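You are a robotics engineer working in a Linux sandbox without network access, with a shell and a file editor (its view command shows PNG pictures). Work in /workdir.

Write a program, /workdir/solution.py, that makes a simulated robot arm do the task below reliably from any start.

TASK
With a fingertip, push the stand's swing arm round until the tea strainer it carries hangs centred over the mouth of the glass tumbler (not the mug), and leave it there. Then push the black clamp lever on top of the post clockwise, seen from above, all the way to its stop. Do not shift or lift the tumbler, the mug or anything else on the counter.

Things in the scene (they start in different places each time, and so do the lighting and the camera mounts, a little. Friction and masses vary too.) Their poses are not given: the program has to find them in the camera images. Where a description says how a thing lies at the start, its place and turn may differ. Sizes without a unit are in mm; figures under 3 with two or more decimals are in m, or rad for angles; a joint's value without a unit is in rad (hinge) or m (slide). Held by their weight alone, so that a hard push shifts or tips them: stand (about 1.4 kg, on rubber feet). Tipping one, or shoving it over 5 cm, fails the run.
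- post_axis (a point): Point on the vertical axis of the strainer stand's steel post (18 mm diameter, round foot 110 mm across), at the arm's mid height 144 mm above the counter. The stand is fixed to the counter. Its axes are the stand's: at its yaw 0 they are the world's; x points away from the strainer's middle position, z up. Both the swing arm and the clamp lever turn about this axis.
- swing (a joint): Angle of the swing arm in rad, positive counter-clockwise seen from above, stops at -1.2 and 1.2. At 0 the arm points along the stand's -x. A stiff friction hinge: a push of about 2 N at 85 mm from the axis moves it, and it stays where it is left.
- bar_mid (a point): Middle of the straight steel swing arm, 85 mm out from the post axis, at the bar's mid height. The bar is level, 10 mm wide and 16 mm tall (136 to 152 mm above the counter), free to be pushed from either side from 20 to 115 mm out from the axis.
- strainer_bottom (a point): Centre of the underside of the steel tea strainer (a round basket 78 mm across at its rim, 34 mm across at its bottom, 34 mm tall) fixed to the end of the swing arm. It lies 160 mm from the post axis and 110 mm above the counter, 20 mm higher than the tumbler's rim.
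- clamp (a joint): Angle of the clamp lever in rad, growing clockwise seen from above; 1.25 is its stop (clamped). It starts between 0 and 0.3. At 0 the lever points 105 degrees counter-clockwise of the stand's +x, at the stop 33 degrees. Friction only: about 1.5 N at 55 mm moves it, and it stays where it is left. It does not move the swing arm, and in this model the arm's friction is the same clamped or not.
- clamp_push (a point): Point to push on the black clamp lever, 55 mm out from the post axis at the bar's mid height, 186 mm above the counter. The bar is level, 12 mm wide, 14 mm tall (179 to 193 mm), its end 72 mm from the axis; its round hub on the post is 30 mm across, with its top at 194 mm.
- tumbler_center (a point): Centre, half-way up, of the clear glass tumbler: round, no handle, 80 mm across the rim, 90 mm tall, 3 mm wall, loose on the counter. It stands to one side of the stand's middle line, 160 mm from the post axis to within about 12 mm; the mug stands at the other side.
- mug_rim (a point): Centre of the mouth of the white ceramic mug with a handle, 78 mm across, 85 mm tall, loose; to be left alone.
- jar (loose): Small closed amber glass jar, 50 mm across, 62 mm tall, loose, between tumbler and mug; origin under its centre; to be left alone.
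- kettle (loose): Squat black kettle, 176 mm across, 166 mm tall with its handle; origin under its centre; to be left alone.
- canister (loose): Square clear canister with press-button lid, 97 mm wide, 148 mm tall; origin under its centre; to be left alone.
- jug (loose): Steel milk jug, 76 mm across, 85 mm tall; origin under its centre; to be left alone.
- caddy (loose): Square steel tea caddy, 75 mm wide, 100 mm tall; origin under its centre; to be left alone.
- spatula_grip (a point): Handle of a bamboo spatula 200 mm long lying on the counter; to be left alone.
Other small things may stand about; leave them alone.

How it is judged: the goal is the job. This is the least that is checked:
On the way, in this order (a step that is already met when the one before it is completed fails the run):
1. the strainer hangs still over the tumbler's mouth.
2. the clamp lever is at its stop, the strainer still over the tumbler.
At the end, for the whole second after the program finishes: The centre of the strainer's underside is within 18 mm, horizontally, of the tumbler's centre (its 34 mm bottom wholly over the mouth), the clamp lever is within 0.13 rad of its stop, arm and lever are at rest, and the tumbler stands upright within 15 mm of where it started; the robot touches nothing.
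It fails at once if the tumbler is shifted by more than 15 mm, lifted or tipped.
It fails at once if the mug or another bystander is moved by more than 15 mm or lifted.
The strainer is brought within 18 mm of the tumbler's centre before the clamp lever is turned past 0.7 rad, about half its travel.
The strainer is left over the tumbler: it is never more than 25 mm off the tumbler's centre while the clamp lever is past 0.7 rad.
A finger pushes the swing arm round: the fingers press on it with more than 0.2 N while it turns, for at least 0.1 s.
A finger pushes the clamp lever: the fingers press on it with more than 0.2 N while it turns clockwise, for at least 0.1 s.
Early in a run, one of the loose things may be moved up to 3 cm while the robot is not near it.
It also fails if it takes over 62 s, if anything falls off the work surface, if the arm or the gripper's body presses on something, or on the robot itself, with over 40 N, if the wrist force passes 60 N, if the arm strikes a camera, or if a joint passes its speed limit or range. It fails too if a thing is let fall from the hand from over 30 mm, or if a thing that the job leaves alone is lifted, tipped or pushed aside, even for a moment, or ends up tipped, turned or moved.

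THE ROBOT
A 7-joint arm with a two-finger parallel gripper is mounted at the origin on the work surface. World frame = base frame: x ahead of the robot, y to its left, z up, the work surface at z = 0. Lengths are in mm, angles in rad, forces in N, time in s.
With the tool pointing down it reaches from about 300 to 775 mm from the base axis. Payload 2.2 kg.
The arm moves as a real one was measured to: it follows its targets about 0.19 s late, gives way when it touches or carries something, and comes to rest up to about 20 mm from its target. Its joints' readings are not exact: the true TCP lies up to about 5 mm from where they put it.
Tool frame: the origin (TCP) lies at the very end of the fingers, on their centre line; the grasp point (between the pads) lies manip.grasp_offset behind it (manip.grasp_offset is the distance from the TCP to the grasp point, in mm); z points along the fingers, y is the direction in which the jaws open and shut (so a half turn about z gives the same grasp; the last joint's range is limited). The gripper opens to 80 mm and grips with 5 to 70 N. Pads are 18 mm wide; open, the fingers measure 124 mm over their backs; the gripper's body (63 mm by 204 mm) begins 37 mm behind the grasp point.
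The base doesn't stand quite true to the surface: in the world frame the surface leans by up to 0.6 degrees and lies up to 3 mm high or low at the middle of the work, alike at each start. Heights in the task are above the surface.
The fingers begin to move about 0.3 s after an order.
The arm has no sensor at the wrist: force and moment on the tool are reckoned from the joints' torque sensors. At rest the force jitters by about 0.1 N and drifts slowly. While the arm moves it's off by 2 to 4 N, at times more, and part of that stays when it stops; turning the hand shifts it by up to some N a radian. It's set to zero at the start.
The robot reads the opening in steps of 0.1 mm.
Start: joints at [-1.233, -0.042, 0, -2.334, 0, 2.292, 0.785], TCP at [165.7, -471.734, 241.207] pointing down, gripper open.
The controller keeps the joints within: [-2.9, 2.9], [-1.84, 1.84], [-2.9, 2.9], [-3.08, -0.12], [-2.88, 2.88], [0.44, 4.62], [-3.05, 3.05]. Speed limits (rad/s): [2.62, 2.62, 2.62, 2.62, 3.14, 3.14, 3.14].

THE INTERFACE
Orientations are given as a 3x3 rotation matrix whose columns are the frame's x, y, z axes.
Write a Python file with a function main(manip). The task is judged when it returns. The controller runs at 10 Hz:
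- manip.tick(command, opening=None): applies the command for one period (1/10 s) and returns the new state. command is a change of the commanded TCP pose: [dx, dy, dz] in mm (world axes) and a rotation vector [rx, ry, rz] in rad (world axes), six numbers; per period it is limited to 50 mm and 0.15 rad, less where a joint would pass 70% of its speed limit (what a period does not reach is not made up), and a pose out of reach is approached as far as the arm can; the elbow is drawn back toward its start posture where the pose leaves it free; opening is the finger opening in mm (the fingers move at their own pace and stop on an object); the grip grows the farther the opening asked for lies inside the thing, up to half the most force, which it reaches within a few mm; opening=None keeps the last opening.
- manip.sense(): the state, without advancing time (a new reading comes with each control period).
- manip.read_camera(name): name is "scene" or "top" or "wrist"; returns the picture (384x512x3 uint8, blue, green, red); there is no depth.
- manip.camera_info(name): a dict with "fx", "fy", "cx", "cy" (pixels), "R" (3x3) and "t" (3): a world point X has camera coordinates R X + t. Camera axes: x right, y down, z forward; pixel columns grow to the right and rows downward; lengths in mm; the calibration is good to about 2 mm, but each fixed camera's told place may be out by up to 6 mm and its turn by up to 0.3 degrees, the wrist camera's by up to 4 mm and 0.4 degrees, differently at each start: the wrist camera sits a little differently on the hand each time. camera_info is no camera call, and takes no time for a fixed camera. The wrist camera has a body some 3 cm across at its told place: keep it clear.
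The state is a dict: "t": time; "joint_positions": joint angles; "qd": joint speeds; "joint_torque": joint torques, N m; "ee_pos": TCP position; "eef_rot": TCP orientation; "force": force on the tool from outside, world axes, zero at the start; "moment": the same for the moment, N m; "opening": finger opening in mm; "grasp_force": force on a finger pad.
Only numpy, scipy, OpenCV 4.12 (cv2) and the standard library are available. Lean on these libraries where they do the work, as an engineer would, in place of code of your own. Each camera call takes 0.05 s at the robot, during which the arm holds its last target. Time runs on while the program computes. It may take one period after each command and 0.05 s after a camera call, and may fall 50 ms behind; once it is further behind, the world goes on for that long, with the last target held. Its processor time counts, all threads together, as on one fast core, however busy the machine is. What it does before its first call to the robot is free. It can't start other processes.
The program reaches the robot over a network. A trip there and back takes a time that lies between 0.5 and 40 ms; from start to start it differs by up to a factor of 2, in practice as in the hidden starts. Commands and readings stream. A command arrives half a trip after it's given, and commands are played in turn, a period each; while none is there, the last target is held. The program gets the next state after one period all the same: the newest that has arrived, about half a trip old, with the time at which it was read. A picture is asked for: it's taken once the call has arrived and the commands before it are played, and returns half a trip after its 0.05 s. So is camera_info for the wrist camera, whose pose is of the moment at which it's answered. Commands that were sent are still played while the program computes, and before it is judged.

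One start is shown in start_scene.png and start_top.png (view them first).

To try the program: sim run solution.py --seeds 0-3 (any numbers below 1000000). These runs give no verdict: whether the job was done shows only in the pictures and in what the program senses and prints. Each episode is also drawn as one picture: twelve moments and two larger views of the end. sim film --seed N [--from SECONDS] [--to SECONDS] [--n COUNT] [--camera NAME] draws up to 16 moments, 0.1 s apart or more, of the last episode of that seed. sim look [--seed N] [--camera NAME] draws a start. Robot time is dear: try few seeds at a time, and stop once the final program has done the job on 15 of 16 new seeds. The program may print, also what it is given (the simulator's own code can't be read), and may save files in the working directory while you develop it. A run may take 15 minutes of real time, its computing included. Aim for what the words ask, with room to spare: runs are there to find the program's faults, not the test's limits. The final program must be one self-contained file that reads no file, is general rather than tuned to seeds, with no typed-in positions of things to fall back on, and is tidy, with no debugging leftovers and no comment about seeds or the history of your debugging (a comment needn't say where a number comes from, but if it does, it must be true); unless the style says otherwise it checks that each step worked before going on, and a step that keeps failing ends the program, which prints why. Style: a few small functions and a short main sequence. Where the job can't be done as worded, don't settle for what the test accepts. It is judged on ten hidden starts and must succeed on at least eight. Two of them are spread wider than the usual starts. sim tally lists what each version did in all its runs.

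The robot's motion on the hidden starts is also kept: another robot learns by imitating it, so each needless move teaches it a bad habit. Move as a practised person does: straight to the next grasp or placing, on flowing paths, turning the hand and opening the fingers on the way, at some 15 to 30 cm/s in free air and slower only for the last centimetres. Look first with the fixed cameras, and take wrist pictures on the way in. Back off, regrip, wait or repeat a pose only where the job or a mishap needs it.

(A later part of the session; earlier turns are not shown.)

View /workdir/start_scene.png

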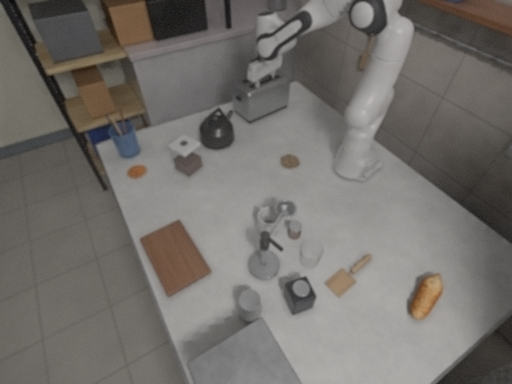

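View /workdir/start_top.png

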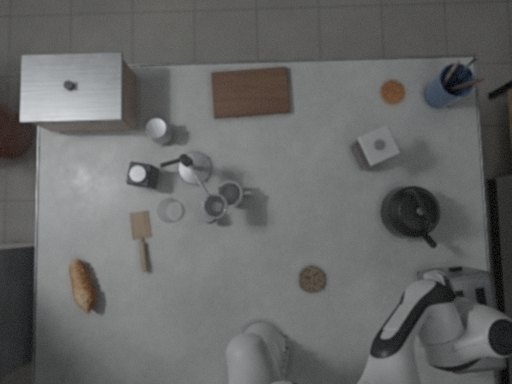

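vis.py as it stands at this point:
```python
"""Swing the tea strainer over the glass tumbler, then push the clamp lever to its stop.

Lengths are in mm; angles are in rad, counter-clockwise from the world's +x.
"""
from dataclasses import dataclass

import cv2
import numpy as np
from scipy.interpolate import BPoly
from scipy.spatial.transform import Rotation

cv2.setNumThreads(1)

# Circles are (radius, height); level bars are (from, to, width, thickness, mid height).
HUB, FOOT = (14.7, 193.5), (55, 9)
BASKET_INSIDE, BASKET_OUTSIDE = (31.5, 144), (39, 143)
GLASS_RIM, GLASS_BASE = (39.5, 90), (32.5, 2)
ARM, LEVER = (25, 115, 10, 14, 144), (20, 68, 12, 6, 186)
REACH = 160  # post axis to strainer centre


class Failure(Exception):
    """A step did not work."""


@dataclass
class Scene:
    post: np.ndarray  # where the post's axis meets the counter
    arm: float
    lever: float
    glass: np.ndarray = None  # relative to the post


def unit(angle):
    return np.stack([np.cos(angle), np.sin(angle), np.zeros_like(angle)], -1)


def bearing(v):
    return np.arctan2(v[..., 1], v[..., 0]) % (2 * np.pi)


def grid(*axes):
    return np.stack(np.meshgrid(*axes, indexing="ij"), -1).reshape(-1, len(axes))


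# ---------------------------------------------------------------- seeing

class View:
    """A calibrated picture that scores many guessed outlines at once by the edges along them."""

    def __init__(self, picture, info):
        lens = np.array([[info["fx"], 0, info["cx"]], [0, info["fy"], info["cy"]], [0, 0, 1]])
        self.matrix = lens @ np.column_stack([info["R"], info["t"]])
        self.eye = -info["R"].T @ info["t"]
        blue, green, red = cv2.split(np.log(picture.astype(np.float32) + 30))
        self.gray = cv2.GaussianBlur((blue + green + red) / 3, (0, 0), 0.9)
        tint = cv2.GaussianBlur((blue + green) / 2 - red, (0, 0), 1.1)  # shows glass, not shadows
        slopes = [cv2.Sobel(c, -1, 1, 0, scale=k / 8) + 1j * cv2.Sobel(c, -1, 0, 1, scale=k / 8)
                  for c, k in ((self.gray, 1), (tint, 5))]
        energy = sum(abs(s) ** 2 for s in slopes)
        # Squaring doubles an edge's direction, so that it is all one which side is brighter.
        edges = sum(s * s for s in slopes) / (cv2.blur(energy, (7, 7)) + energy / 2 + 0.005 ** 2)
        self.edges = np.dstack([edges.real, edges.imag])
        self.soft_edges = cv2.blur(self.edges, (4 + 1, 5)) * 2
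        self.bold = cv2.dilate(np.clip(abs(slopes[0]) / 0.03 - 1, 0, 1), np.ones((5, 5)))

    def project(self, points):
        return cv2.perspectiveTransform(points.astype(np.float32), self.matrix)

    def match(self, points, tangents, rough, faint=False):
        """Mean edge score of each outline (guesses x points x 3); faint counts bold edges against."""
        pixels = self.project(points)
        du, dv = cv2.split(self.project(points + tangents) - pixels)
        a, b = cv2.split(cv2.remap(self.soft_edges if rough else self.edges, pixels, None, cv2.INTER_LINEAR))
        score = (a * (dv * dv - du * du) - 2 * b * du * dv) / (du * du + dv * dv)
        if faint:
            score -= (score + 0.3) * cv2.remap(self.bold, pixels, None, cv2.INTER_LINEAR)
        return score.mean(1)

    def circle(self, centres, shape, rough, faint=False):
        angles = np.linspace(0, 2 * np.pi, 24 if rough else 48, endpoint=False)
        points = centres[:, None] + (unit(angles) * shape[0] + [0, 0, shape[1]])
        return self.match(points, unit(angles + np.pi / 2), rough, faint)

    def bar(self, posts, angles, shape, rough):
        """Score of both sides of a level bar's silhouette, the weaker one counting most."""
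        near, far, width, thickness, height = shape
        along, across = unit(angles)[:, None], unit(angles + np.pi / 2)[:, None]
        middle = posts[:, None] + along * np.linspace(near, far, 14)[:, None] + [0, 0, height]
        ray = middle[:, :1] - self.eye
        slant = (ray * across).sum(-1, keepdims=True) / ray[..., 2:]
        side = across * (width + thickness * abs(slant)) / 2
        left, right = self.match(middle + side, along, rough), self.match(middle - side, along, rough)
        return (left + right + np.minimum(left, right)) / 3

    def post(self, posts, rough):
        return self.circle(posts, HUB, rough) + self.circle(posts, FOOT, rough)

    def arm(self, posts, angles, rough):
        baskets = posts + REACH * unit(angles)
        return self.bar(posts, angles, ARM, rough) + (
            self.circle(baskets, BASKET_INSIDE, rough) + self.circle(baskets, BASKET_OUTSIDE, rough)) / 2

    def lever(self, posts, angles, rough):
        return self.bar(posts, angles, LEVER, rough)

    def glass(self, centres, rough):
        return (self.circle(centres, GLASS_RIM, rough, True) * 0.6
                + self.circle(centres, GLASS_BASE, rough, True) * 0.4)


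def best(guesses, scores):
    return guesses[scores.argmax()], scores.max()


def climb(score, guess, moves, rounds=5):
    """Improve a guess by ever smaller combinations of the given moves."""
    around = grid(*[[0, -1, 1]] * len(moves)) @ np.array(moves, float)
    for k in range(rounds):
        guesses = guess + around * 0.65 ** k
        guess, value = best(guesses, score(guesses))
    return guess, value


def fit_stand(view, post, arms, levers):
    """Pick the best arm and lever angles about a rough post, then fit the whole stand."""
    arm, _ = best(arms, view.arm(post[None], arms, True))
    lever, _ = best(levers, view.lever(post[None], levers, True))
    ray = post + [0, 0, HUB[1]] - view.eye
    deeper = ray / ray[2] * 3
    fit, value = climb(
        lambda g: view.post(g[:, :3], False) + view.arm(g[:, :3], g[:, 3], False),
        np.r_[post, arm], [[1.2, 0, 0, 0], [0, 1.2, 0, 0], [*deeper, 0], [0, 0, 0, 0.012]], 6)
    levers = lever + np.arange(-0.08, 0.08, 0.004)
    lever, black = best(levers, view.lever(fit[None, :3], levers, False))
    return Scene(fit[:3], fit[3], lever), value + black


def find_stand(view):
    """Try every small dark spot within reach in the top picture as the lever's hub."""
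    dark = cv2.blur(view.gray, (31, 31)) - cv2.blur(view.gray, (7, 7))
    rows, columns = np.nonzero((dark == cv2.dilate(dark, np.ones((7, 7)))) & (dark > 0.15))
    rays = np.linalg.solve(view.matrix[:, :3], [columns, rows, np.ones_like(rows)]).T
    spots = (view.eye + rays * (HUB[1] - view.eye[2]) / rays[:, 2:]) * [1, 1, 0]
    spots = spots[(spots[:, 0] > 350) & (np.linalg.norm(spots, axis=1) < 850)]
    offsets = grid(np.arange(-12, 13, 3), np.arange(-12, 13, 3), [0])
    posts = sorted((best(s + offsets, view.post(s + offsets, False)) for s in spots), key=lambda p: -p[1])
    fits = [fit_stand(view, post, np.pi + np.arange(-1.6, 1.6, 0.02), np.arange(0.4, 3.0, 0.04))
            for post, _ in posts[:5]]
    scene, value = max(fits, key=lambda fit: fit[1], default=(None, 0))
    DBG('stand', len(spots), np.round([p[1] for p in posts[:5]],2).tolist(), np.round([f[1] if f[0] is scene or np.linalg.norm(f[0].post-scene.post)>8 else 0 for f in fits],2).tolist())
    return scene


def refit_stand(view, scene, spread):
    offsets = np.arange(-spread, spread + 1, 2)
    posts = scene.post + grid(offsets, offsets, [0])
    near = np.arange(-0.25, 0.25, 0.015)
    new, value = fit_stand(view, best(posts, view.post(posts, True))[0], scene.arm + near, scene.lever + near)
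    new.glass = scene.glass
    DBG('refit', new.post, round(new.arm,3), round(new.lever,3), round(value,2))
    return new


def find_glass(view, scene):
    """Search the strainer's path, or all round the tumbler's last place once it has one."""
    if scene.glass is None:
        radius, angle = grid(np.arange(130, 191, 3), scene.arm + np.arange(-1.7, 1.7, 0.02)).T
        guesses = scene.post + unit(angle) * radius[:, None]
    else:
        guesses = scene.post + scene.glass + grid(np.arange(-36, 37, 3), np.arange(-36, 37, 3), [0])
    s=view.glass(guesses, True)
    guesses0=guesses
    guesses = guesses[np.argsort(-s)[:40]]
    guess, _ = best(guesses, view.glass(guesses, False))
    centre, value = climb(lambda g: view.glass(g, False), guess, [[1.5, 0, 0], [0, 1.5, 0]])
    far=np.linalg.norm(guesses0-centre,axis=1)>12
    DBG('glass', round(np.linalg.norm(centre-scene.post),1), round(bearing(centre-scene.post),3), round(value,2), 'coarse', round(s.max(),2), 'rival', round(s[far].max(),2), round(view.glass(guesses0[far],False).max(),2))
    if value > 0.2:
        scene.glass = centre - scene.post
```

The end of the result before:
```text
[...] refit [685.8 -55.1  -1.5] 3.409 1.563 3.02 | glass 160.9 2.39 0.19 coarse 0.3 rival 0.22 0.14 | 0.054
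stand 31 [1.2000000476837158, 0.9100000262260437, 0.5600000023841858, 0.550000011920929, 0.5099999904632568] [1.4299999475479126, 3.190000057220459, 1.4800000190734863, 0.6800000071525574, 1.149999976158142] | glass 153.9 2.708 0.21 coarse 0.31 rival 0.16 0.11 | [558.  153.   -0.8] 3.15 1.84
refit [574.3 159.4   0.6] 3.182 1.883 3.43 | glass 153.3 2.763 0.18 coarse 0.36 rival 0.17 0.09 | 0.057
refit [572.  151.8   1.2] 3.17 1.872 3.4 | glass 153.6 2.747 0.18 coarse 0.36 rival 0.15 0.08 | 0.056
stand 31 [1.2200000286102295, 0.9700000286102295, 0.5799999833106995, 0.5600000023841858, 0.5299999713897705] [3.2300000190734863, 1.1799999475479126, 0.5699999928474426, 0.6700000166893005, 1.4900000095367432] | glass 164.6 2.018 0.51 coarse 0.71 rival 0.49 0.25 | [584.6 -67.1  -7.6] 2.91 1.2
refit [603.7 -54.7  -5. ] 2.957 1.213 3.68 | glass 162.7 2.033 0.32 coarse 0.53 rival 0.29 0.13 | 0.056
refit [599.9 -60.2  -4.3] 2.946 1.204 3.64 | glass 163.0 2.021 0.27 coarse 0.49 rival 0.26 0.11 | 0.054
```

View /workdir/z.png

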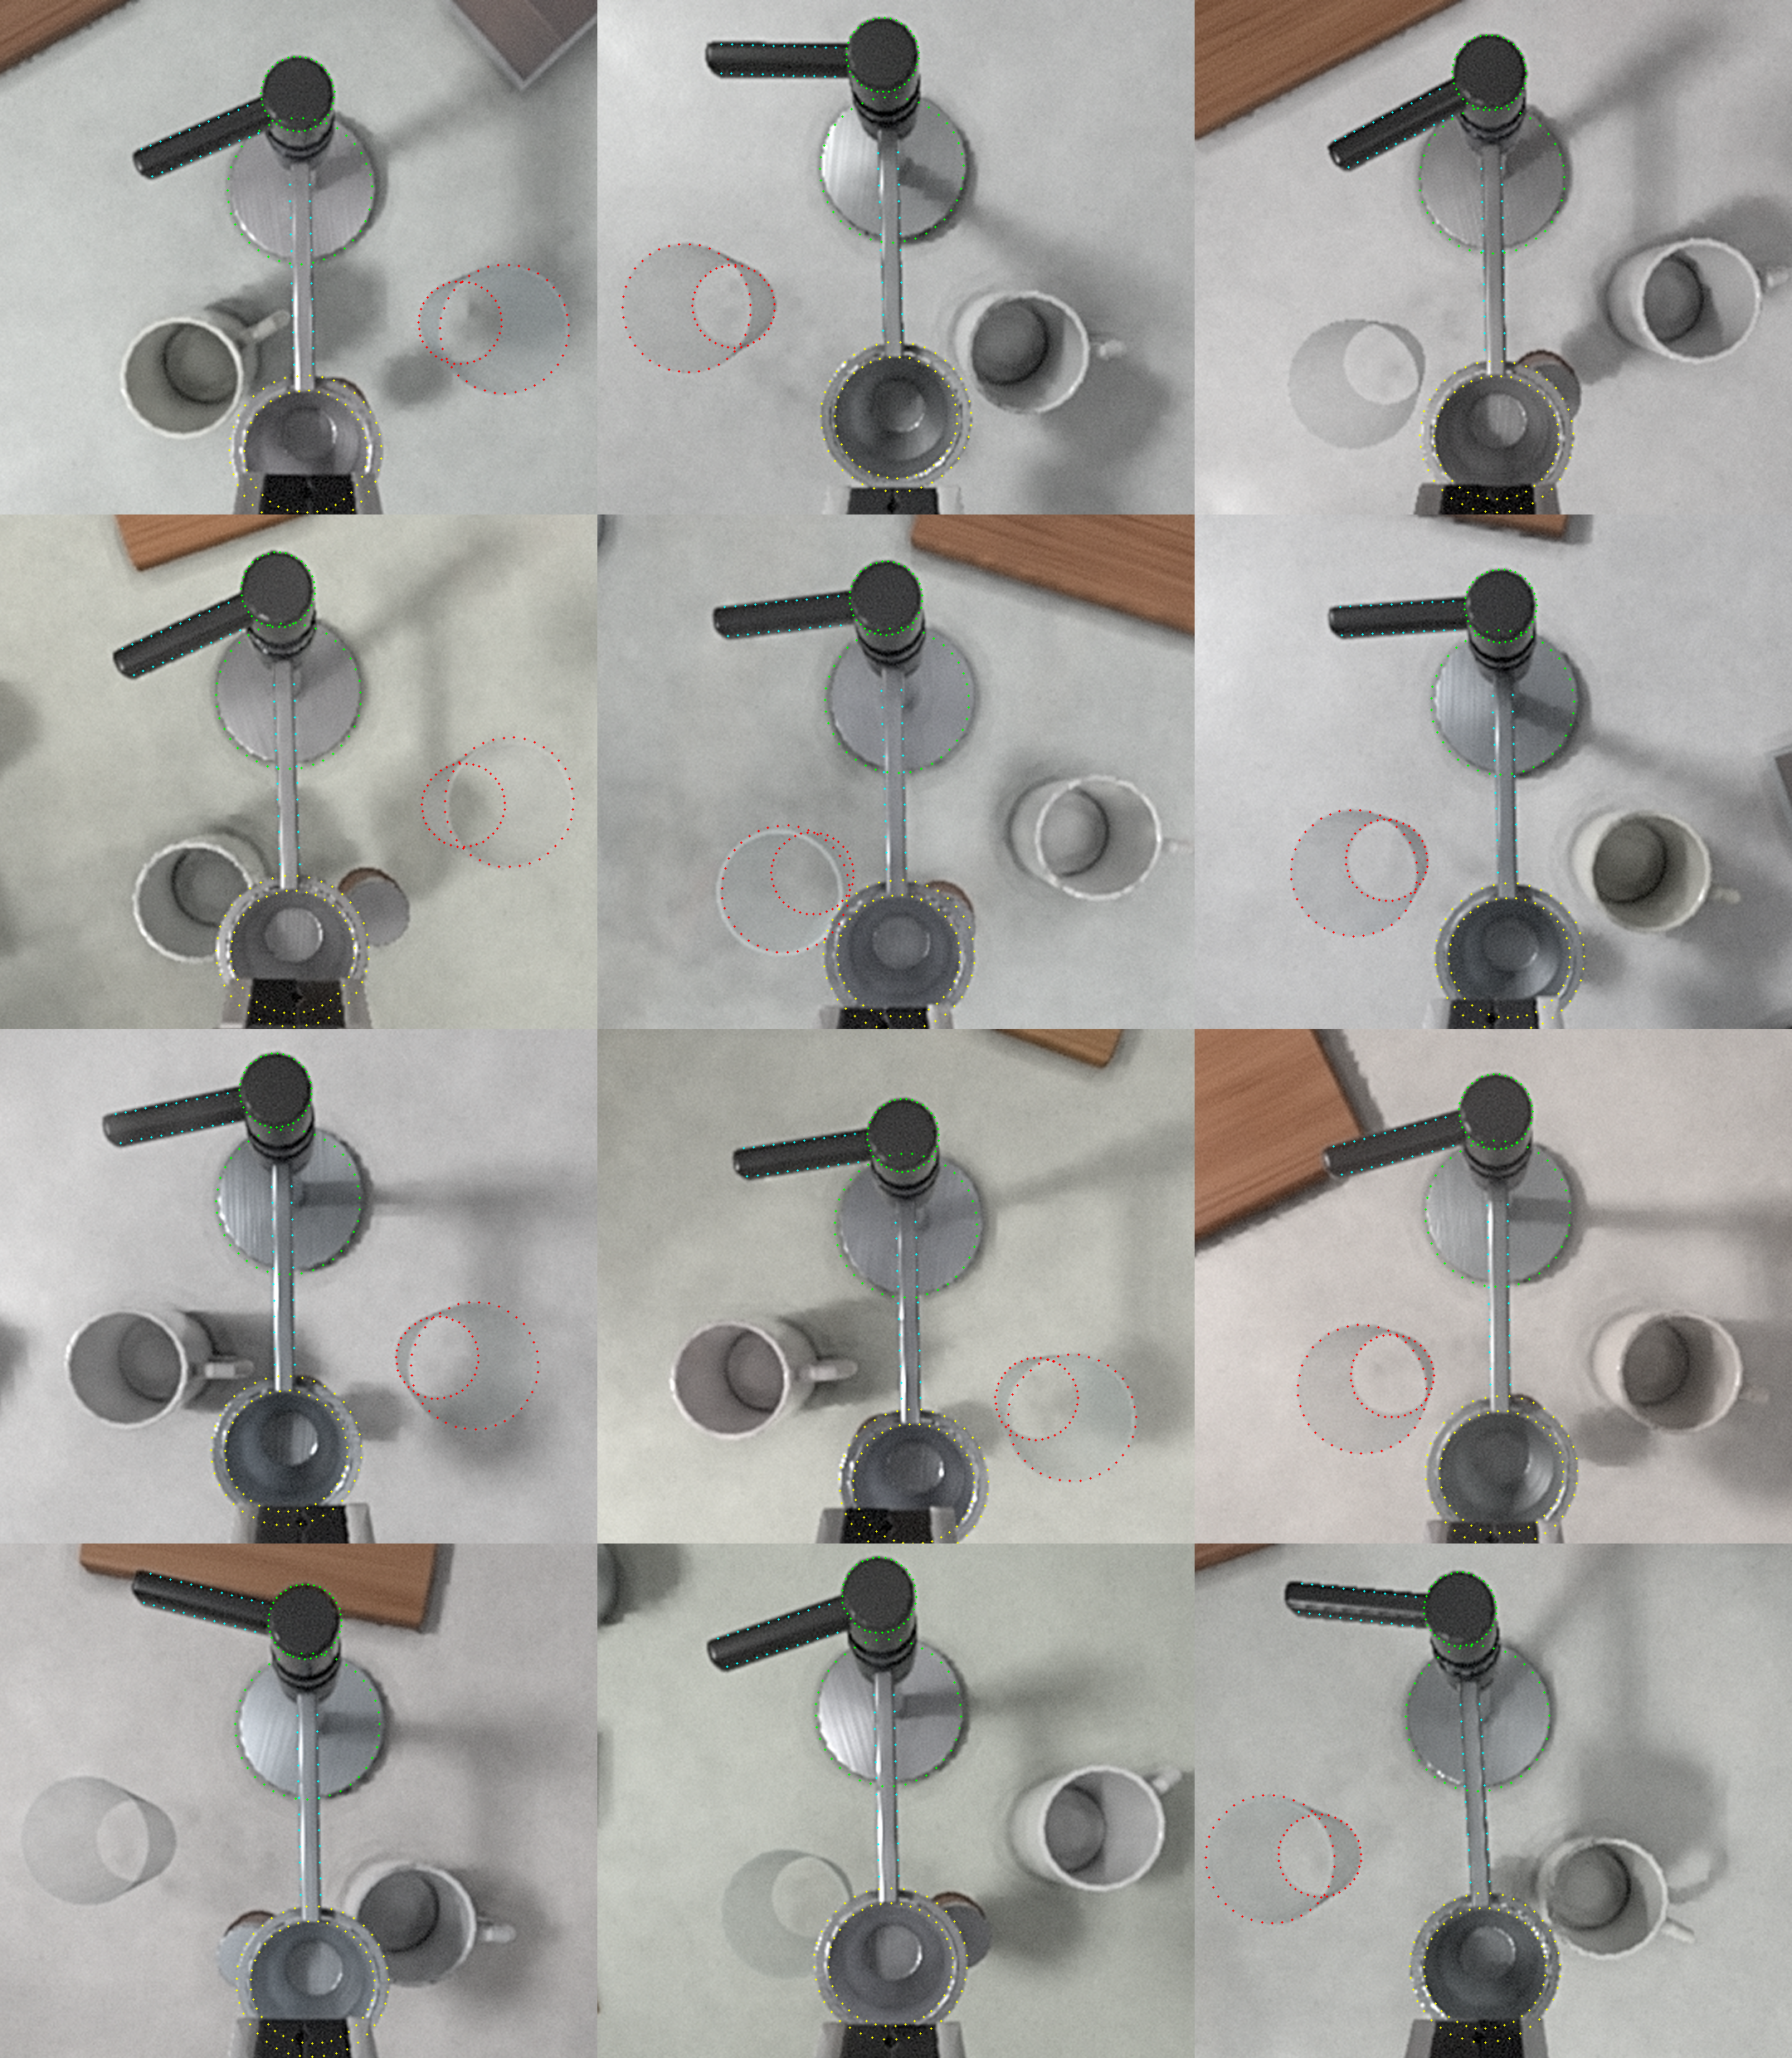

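```bash
cd /workdir; cat > t3.py <<'E'
import time,pickle,glob,numpy as np
np.set_printoptions(precision=2,suppress=True,linewidth=170,legacy='1.25')
DBG=lambda *a:0
exec(open('vis.py').read())
def feats(v,im,s):
    radius, angle = grid(np.arange(130, 191, 3), s.arm + np.arange(-1.7, 1.7, 0.02)).T
    G=s.post + unit(angle) * radius[:, None]
    f=lambda g,r:v.circle(g,GLASS_RIM,r)*.6+v.circle(g,GLASS_BASE,r)*.4
    sc=f(G,True);out=[]
    sl=np.hypot(cv2.Sobel(v.gray,-1,1,0),cv2.Sobel(v.gray,-1,0,1))/8
    for k in range(3):
        g=G[sc.argmax()];c,val=climb(lambda g:f(g,False),g,[[2,0,0],[0,2,0]]);sc[np.linalg.norm(G-g,axis=1)<45]=-9
        A=unit(np.linspace(0,6.28,48))
        def sm(I,r,z):return cv2.remap(I,v.project((c+A*r+[0,0,z])[None]),None,1,borderMode=cv2.BORDER_REPLICATE)[0]
        ins=np.r_[sm(v.gray,12,90),sm(v.gray,22,90),sm(v.gray,31,90)];o=sm(v.gray,48,90)
        mx=np.max([sm(sl,r,90) for r in (33,35,37,39,41)],0)
        out.append('%5.2f a%5.2f dg%5.2f sl%5.3f'%(val,bearing(c-s.post)-s.arm,np.median(ins)-np.median(o),np.median(mx)))
    print(' | '.join(out))
for f in sorted(glob.glob('data/h_*')):
    im,ci,I=pickle.load(open(f,'rb'));s0=find_stand(View(im,ci));S=[]
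    for i in I:
        v=View(i[1],i[2]);s=refit_stand(v,s0,36);S.append(s)
    feats(v,i[1],s)
    a=I[0];b=I[1];X=b[0]['eef_rot'].T@(-b[2]['R'].T@b[2]['t']-b[0]['ee_pos'])
    e0=a[0]['ee_pos']+a[0]['eef_rot']@X;e1=-a[2]['R'].T@a[2]['t'];e2=a[3]['ee_pos']+a[3]['eef_rot']@X
    print('       ',a[0]['t'],a[3]['t'],'info-state',e1-e0,'after-state',e2-e0,'err',S[0].post-S[1].post)
for f in sorted(glob.glob('data/e_*')):
    p,L,I=pickle.load(open(f,'rb'));v=View(I[0][0],I[0][1]);s=refit_stand(v,find_stand(View(I[0][3],I[0][1])) if 0 else Scene(np.r_[p,0.],np.pi+.05,1.7),20);feats(v,0,s)
E
python3 t3.py
```

```text
 0.73 a 0.87 dg-0.10 sl0.027 |  0.44 a-0.54 dg-0.44 sl0.125 |  0.28 a 0.00 dg-0.35 sl0.114
        2.7417 2.825 info-state [3.77 4.3  0.03] after-state [3.76 4.33 0.08] err [ 3.13  3.89 -0.29]
 0.79 a-0.90 dg-0.07 sl0.031 |  0.51 a 0.54 dg-0.36 sl0.127 |  0.49 a 0.00 dg-0.57 sl0.113
        2.725 2.8167 info-state [ 3.81  5.71 -0.03] after-state [3.87 5.8  0.07] err [3.05 5.21 0.  ]
 0.87 a-0.55 dg-0.05 sl0.038 |  0.52 a 0.95 dg-0.23 sl0.119 |  0.38 a-0.01 dg-0.39 sl0.130
        2.7167 2.8167 info-state [ 5.6   6.56 -0.12] after-state [ 5.58  6.7  -0.09] err [ 9.55  4.8  -9.43]
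 0.52 a 1.00 dg-0.01 sl0.018 |  0.36 a-0.41 dg-0.27 sl0.102 |  0.28 a 0.04 dg-0.23 sl0.083
        2.725 2.8167 info-state [ 4.84  6.53 -0.22] after-state [ 5.18  7.19 -0.18] err [ 4.33  7.25 -0.29]
 0.62 a-0.51 dg 0.01 sl0.038 |  0.39 a 0.84 dg-0.20 sl0.069 |  0.33 a-0.02 dg-0.33 sl0.088
        2.7083 2.7917 info-state [ 4.31  7.   -0.28] after-state [ 4.27  7.07 -0.09] err [ 3.01  6.29 -0.34]
 0.86 a-0.67 dg-0.06 sl0.033 |  0.42 a 0.61 dg-0.48 sl0.071 |  0.35 a 0.00 dg-0.52 sl0.114
        2.725 2.8083 info-state [3.92 4.49 0.01] after-state [3.94 4.61 0.16] err [2.89 4.34 0.25]
 0.71 a 0.76 dg-0.06 sl0.025 |  0.42 a-0.00 dg-0.38 sl0.113 |  0.30 a-0.72 dg-0.44 sl0.120
        2.7333 2.825 info-state [ 4.23  6.53 -0.28] after-state [ 4.25  6.63 -0.17] err [2.9  5.87 0.35]
 0.74 a 0.62 dg-0.04 sl0.027 |  0.34 a-0.78 dg-0.40 sl0.096 |  0.32 a-0.02 dg-0.35 sl0.083
        2.725 2.8083 info-state [ 3.64  5.3  -0.13] after-state [3.67 5.38 0.09] err [ 2.66  4.83 -0.68]
 0.85 a-0.60 dg-0.04 sl0.026 |  0.39 a 0.71 dg-0.48 sl0.057 |  0.41 a 0.01 dg-0.43 sl0.103
        2.7333 2.825 info-state [5.4  4.67 0.24] after-state [5.44 4.77 0.26] err [4.17 3.81 0.64]
 0.81 a-1.02 dg-0.04 sl0.041 |  0.42 a 0.40 dg-0.35 sl0.073 |  0.42 a 0.00 dg-0.26 sl0.087
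        2.725 2.825 info-state [4.98 5.75 0.17] after-state [5.35 6.26 0.31] err [ 3.88  5.05 -1.07]
 0.64 a-0.43 dg-0.06 sl0.041 |  0.55 a 0.95 dg-0.19 sl0.140 |  0.50 a 0.00 dg-0.33 sl0.105
        2.7167 2.8167 info-state [ 4.49  9.15 -0.68] after-state [ 4.58  9.22 -0.48] err [ 2.44  7.49 -0.76]
 0.76 a-0.93 dg-0.04 sl0.018 |  0.46 a 0.50 dg-0.26 sl0.094 |  0.31 a-0.02 dg-0.41 sl0.123
        2.725 2.8167 info-state [ 3.98  5.47 -0.07] after-state [ 4.    5.54 -0.03] err [ 3.85  5.5  -0.35]
 0.75 a 0.68 dg-0.05 sl0.031 |  0.43 a-0.02 dg-0.66 sl0.149 |  0.35 a-0.80 dg-0.51 sl0.136
 0.81 a 0.82 dg-0.04 sl0.029 |  0.50 a-0.01 dg-0.47 sl0.117 |  0.35 a-0.64 dg-0.46 sl0.124
 0.73 a 0.58 dg 0.04 sl0.038 |  0.35 a-0.85 dg-0.48 sl0.127 |  0.39 a 0.03 dg-0.60 sl0.107
```

```bash
cd /workdir; python3 - <<'E'
s=open('vis.py').read()
s=s.replace("        self.bold = cv2.dilate(np.clip(abs(slopes[0]) / 0.03 - 1, 0, 1), np.ones((5, 5)))\n","").replace("(4 + 1, 5)","(5, 5)")
a=s.index("    def match(");b=s.index("    def bar(")
s=s[:a]+'''    def match(self, points, tangents, rough):
        """Mean edge score of each outline (guesses x points x 3); rough forgives a few pixels."""
        pixels = self.project(points)
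        du, dv = cv2.split(self.project(points + tangents) - pixels)
        a, b = cv2.split(cv2.remap(self.soft_edges if rough else self.edges, pixels, None, cv2.INTER_LINEAR))
        return ((a * (dv * dv - du * du) - 2 * b * du * dv) / (du * du + dv * dv)).mean(1)

    def circle(self, centres, shape, rough):
        count = 24 if rough else 48
        return self.match(ring(centres, *shape, count), ring(np.zeros((1, 3)), 1, 0, count)[..., [1, 0, 2]] * [-1, 1, 0], rough)

'''+s[b:]
a=s.index("    def glass(");b=s.index("def best(")
s=s[:a]+'''    def glass(self, centres, rough):
        return 0.6 * self.circle(centres, GLASS_RIM, rough) + 0.4 * self.circle(centres, GLASS_BASE, rough)

    def opacity(self, centres):
        """How much darker the inside of a cup is than its surroundings; glass is near 0."""
        inside, outside = (
            np.median(cv2.remap(self.gray, self.project(ring(centres, radius, GLASS_RIM[1], 24)), None,
                                cv2.INTER_LINEAR, borderMode=cv2.BORDER_REPLICATE), 1) for radius in (24, 48))
        return outside - inside


'''+s[b:]
s=s.replace('''def grid(''','''def ring(centres, radius, height, count):
    return centres[:, None] + (radius * unit(np.arange(count) * 2 * np.pi / count) + [0, 0, height])


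def grid(''')
a=s.index("def climb(");b=s.index("def fit_stand(")
s=s[:a]+'''def climb(score, guess, moves):
    """Improve a guess by ever smaller combinations of the given moves."""
    around = grid(*[[0, -1, 1]] * len(moves)) @ np.array(moves, float)
    for size in (1, 1, 1, 0.5, 0.5, 0.25, 0.12):
        guesses = guess + around * size
        guess, value = best(guesses, score(guesses))
    return guess, value


'''+s[b:]
s=s.replace("[0, 0, 0, 0.012]], 6)","[0, 0, 0, 0.012]])")
s=s.replace("    DBG('stand', len(spots), np.round([p[1] for p in posts[:5]],2).tolist(), np.round([f[1] if f[0] is scene or np.linalg.norm(f[0].post-scene.post)>8 else 0 for f in fits],2).tolist())\n","    DBG('top',scene.post,round(scene.arm,3),round(scene.lever,3),round(value,2))\n    scene.post[2] = 0\n")
a=s.index("def find_glass(")
s=s[:a]+'''def find_glass(view, scene):
    """Search the strainer's path, or all round the tumbler's last place once it has one."""
    if scene.glass is None:
        radius, angle = grid(np.arange(130, 191, 3), scene.arm + np.arange(-1.7, 1.7, 0.02)).T
        guesses = scene.post + unit(angle) * radius[:, None]
    else:
        guesses = scene.post + scene.glass + grid(np.arange(-36, 37, 3), np.arange(-36, 37, 3), [0])
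    guesses = guesses[np.argsort(-view.glass(guesses, True))[:100]]
    guess, _ = best(guesses, view.glass(guesses, False) - 2 * np.maximum(view.opacity(guesses) - 0.1, 0))
    centre, value = climb(lambda g: view.glass(g, False), guess, [[1.2, 0, 0], [0, 1.2, 0]])
    DBG('glass', round(np.linalg.norm(centre-scene.post),1), round(bearing(centre-scene.post),3), round(value,2),view.opacity(centre[None]))
    if value > 0.45:
        scene.glass = centre - scene.post
'''
open('vis.py','w').write(s)
E
cat > mot.py <<'E'


# ---------------------------------------------------------------- moving

class Hand:
    """Moves the shut fingers through poses (x, y, z, yaw, forward lean) and takes wrist pictures."""

    def __init__(self, manip):
        self.manip = manip
        self.lens = manip.camera_info("wrist")
        self.state = manip.sense()
        self.position, self.rotation = self.state["ee_pos"], self.state["eef_rot"]  # as commanded
        self.mount_rotation = self.lens["R"] @ self.rotation
        self.mount_shift = self.lens["t"] + self.lens["R"] @ self.position
        self.poses = [np.r_[self.position, np.arctan2(self.rotation[1, 0], self.rotation[0, 0]), 0]] * 3
        self.trim = np.zeros(3)
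        self.speed = 0

    def step(self, pose, trimming=True):
        """Command one period. The trim takes out the arm's sag behind its delayed target."""
        position = pose[:3] + self.trim
        rotation = Rotation.from_euler("xyz", [np.pi, -pose[4], pose[3]]).as_matrix()
        turn = Rotation.from_matrix(rotation @ self.rotation.T).as_rotvec()
        self.state = self.manip.tick(np.r_[position - self.position, turn], 0)
        self.position, self.rotation = position, rotation
        self.poses.append(pose)
        LOG(self)
        if trimming:
            gain = 0.25 / (1 + (self.speed / 100) ** 2)
            self.trim = np.clip(self.trim + gain * (self.poses[-3][:3] - self.state["ee_pos"]), -20, 20)

    def follow(self, path, speed, end_speed=0):
        """Run along closely spaced poses, easing from the present speed to end_speed."""
        path = np.vstack([self.poses[-1], path])
        length = np.r_[0, np.cumsum(np.linalg.norm(np.diff(path, axis=0) * [1, 1, 1, 110, 110], axis=1))]
        done = 0
        while done < length[-1]:
            braking = np.sqrt(end_speed ** 2 + 2 * ACCELERATION * (length[-1] - done)) - ACCELERATION * PERIOD / 2
            self.speed = min(self.speed + ACCELERATION * PERIOD, speed, max(braking, end_speed, 15))
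            done += self.speed * PERIOD
            self.step(np.array([np.interp(done, length, column) for column in path.T]))

    def curve(self, *poses):
        """A Bezier curve from the present pose, drawn toward the given poses, to the last one."""
        return BPoly(np.array([self.poses[-1], *poses])[:, None], [0, 1])(np.linspace(0, 1, 60))

    def look(self):
        """A wrist picture, placed by the hand's pose when it was taken, and the TCP at that time."""
        before = self.manip.sense()
        picture = self.manip.read_camera("wrist")
        after = self.manip.sense()
        share = np.clip(1 - PICTURE_AGE / max(after["t"] - before["t"], PICTURE_AGE), 0, 1)
        tcp, rotation = ((1 - share) * before[key] + share * after[key] for key in ("ee_pos", "eef_rot"))
        rotation = self.mount_rotation @ rotation.T
        PIC(picture, dict(self.lens, R=rotation, t=self.mount_shift - rotation @ tcp), tcp)
        return View(picture, dict(self.lens, R=rotation, t=self.mount_shift - rotation @ tcp)), tcp


PERIOD, ACCELERATION, PICTURE_AGE = 0.1, 500, 0.075
LEAN = 0.35


def arm_pose(scene, angle, behind, height=134, out=92):
    return np.r_[scene.post + out * unit(angle) - behind * unit(angle + np.pi / 2) + [0, 0, height], angle - np.pi, LEAN]


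def lever_pose(scene, angle, behind=15, height=174):
    return np.r_[scene.post + 52 * unit(angle) + behind * unit(angle + np.pi / 2) + [0, 0, height], angle - np.pi / 2 - 0.1, 0]


def main(manip):
    scene = find_stand(View(manip.read_camera("top"), manip.camera_info("top")))
    hand = Hand(manip)
    over = arm_pose(scene, scene.arm, 0, 290, 115)
    hand.follow(hand.curve((hand.poses[-1] + over) / 2 + [0, 0, 60, 0, 0], over), 280, 60)
    view, _ = hand.look()
    scene = refit_stand(view, scene, 36); find_glass(view, scene)
    goal = bearing(scene.glass); side = np.sign(goal - scene.arm)
    hand.follow(hand.curve(arm_pose(scene, scene.arm, side * 36, 240), arm_pose(scene, scene.arm, side * 36, 195)), 180, 80)
    view, _ = hand.look()
    scene = refit_stand(view, scene, 8); find_glass(view, scene)
    hand.follow(hand.curve(*[arm_pose(scene, scene.arm, side * 36)] * 2, arm_pose(scene, scene.arm, side * 20)), 120, 40)
    hand.follow([arm_pose(scene, a, side * 20) for a in np.linspace(scene.arm, goal - side * 0.1, 30)], 90, 40)
    hand.look()
    hand.follow([arm_pose(scene, a, side * 20) for a in np.linspace(goal - side * 0.1, goal, 30)], 40)
    for _ in range(3): hand.step(hand.poses[-1])
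    hand.look()
    scene.arm = goal
    start = lever_pose(scene, scene.lever, 32, 215)
    hand.follow(hand.curve(arm_pose(scene, goal, side * 32, 150), arm_pose(scene, goal, side * 30, 240), start), 180, 50)
    view, _ = hand.look()
    scene = refit_stand(view, scene, 8); find_glass(view, scene)
    hand.follow(hand.curve(*[lever_pose(scene, scene.lever, 32)] * 2, lever_pose(scene, scene.lever)), 100, 40)
    hand.follow([lever_pose(scene, scene.lever - a) for a in np.linspace(0, 0.8, 30)], 120, 40)
    DBG('slow', len(hand.poses) - 3)
    F = []
    for a in np.arange(0.83, 1.45, 0.03):
        hand.step(lever_pose(scene, scene.lever - a), False)
        F.append(hand.state['force'] @ unit(scene.lever - a + np.pi / 2))
        if len(F) > 4 and F[-1] - np.median(F[:6]) > 4.5: break
    for _ in range(4): hand.step(hand.poses[-1], False)
    hand.look()
    hand.follow(hand.curve(lever_pose(scene, scene.lever - a, 40), lever_pose(scene, scene.lever - a, 40, 250)), 150)
    for _ in range(2): hand.step(hand.poses[-1], False)
    view, _ = hand.look()
    SAVE(scene)
E
cat > hdr.py <<'E'
import pickle,time,numpy as np
np.set_printoptions(precision=1,suppress=True,linewidth=170,legacy='1.25')
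_L=[];_P=[];_T=[]
def DBG(*a):print(*a);_T.append(a)
def LOG(h):_L.append((h.poses[-1],h.position,h.state))
def PIC(*a):_P.append((*a,len(_L)))
def SAVE(s):
    n='/workdir/data/r_%d.pk'%(time.time()*1000);print(n);pickle.dump((s.__dict__,_L,_P,_T),open(n,'wb'))
E
cat hdr.py vis.py mot.py > ex3.py; sim run ex3.py --seeds 1-3
```

```text
seed 1: ran (14.92 s, 0.07 s of it while the program computed)
  peaks (forces smoothed over 0.04 s; joint_speed as a share of its limit): {'wrist_N': 4.41, 'joint_speed': 0.54}
  printed:
    top [631.5 147.8 -11.2] 3.165 1.78 2.82
    refit [641.7 141.3  -1.5] 3.192 1.859 3.65
    glass 167.9 4.016 0.77 [0.]
    refit [641.1 144.5   1.1] 3.195 1.868 2.92
    glass 166.2 4.018 0.64 [0.]
    refit [641.2 138.8  -2.3] 4.045 1.915 3.01
    glass 164.6 4.025 0.27 [0.1]
    slow 95
    /workdir/data/r_1799219687779.pk
seed 2: ran (14.01 s, 0.06 s of it while the program computed)
  peaks (forces smoothed over 0.04 s; joint_speed as a share of its limit): {'wrist_N': 5.67, 'joint_speed': 0.62}
  printed:
    top [623.5  85.  -11.2] 3.434 1.856 3.06
    refit [618.3  81.9  -3.8] 3.461 1.898 3.2
    glass 160.2 4.042 0.73 [0.]
    refit [620.5  85.3  -4.1] 3.472 1.914 2.95
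    glass 161.4 4.049 0.59 [-0.1]
    refit [618.2  83.6  -1.1] 4.139 1.978 2.62
    glass 157.4 4.056 0.28 [0.1]
    slow 86
    /workdir/data/r_1799219686999.pk
seed 3: ran (13.88 s, 0.06 s of it while the program computed)
  peaks (forces smoothed over 0.04 s; joint_speed as a share of its limit): {'wrist_N': 5.58, 'joint_speed': 0.72}
  printed:
    top [577.9 -85.2   7.1] 2.953 1.364 2.69
    refit [583.1 -83.2   0. ] 2.994 1.361 3.29
    glass 164.9 3.669 0.78 [0.]
    refit [586.2 -80.5   0.4] 3.006 1.38 2.81
    glass 166.6 3.671 0.6 [0.]
    refit [576.4 -82.3  -3. ] 3.806 1.457 2.42
    glass 156.9 3.718 0.28 [-0.]
    slow 84
    /workdir/data/r_1799219685380.pk
seed 1 drawn, picture: /workdir/pics/film_42_1.png
seed 2 drawn, picture: /workdir/pics/film_42_2.png
seed 3 drawn, picture: /workdir/pics/film_42_3.png
3 run
```

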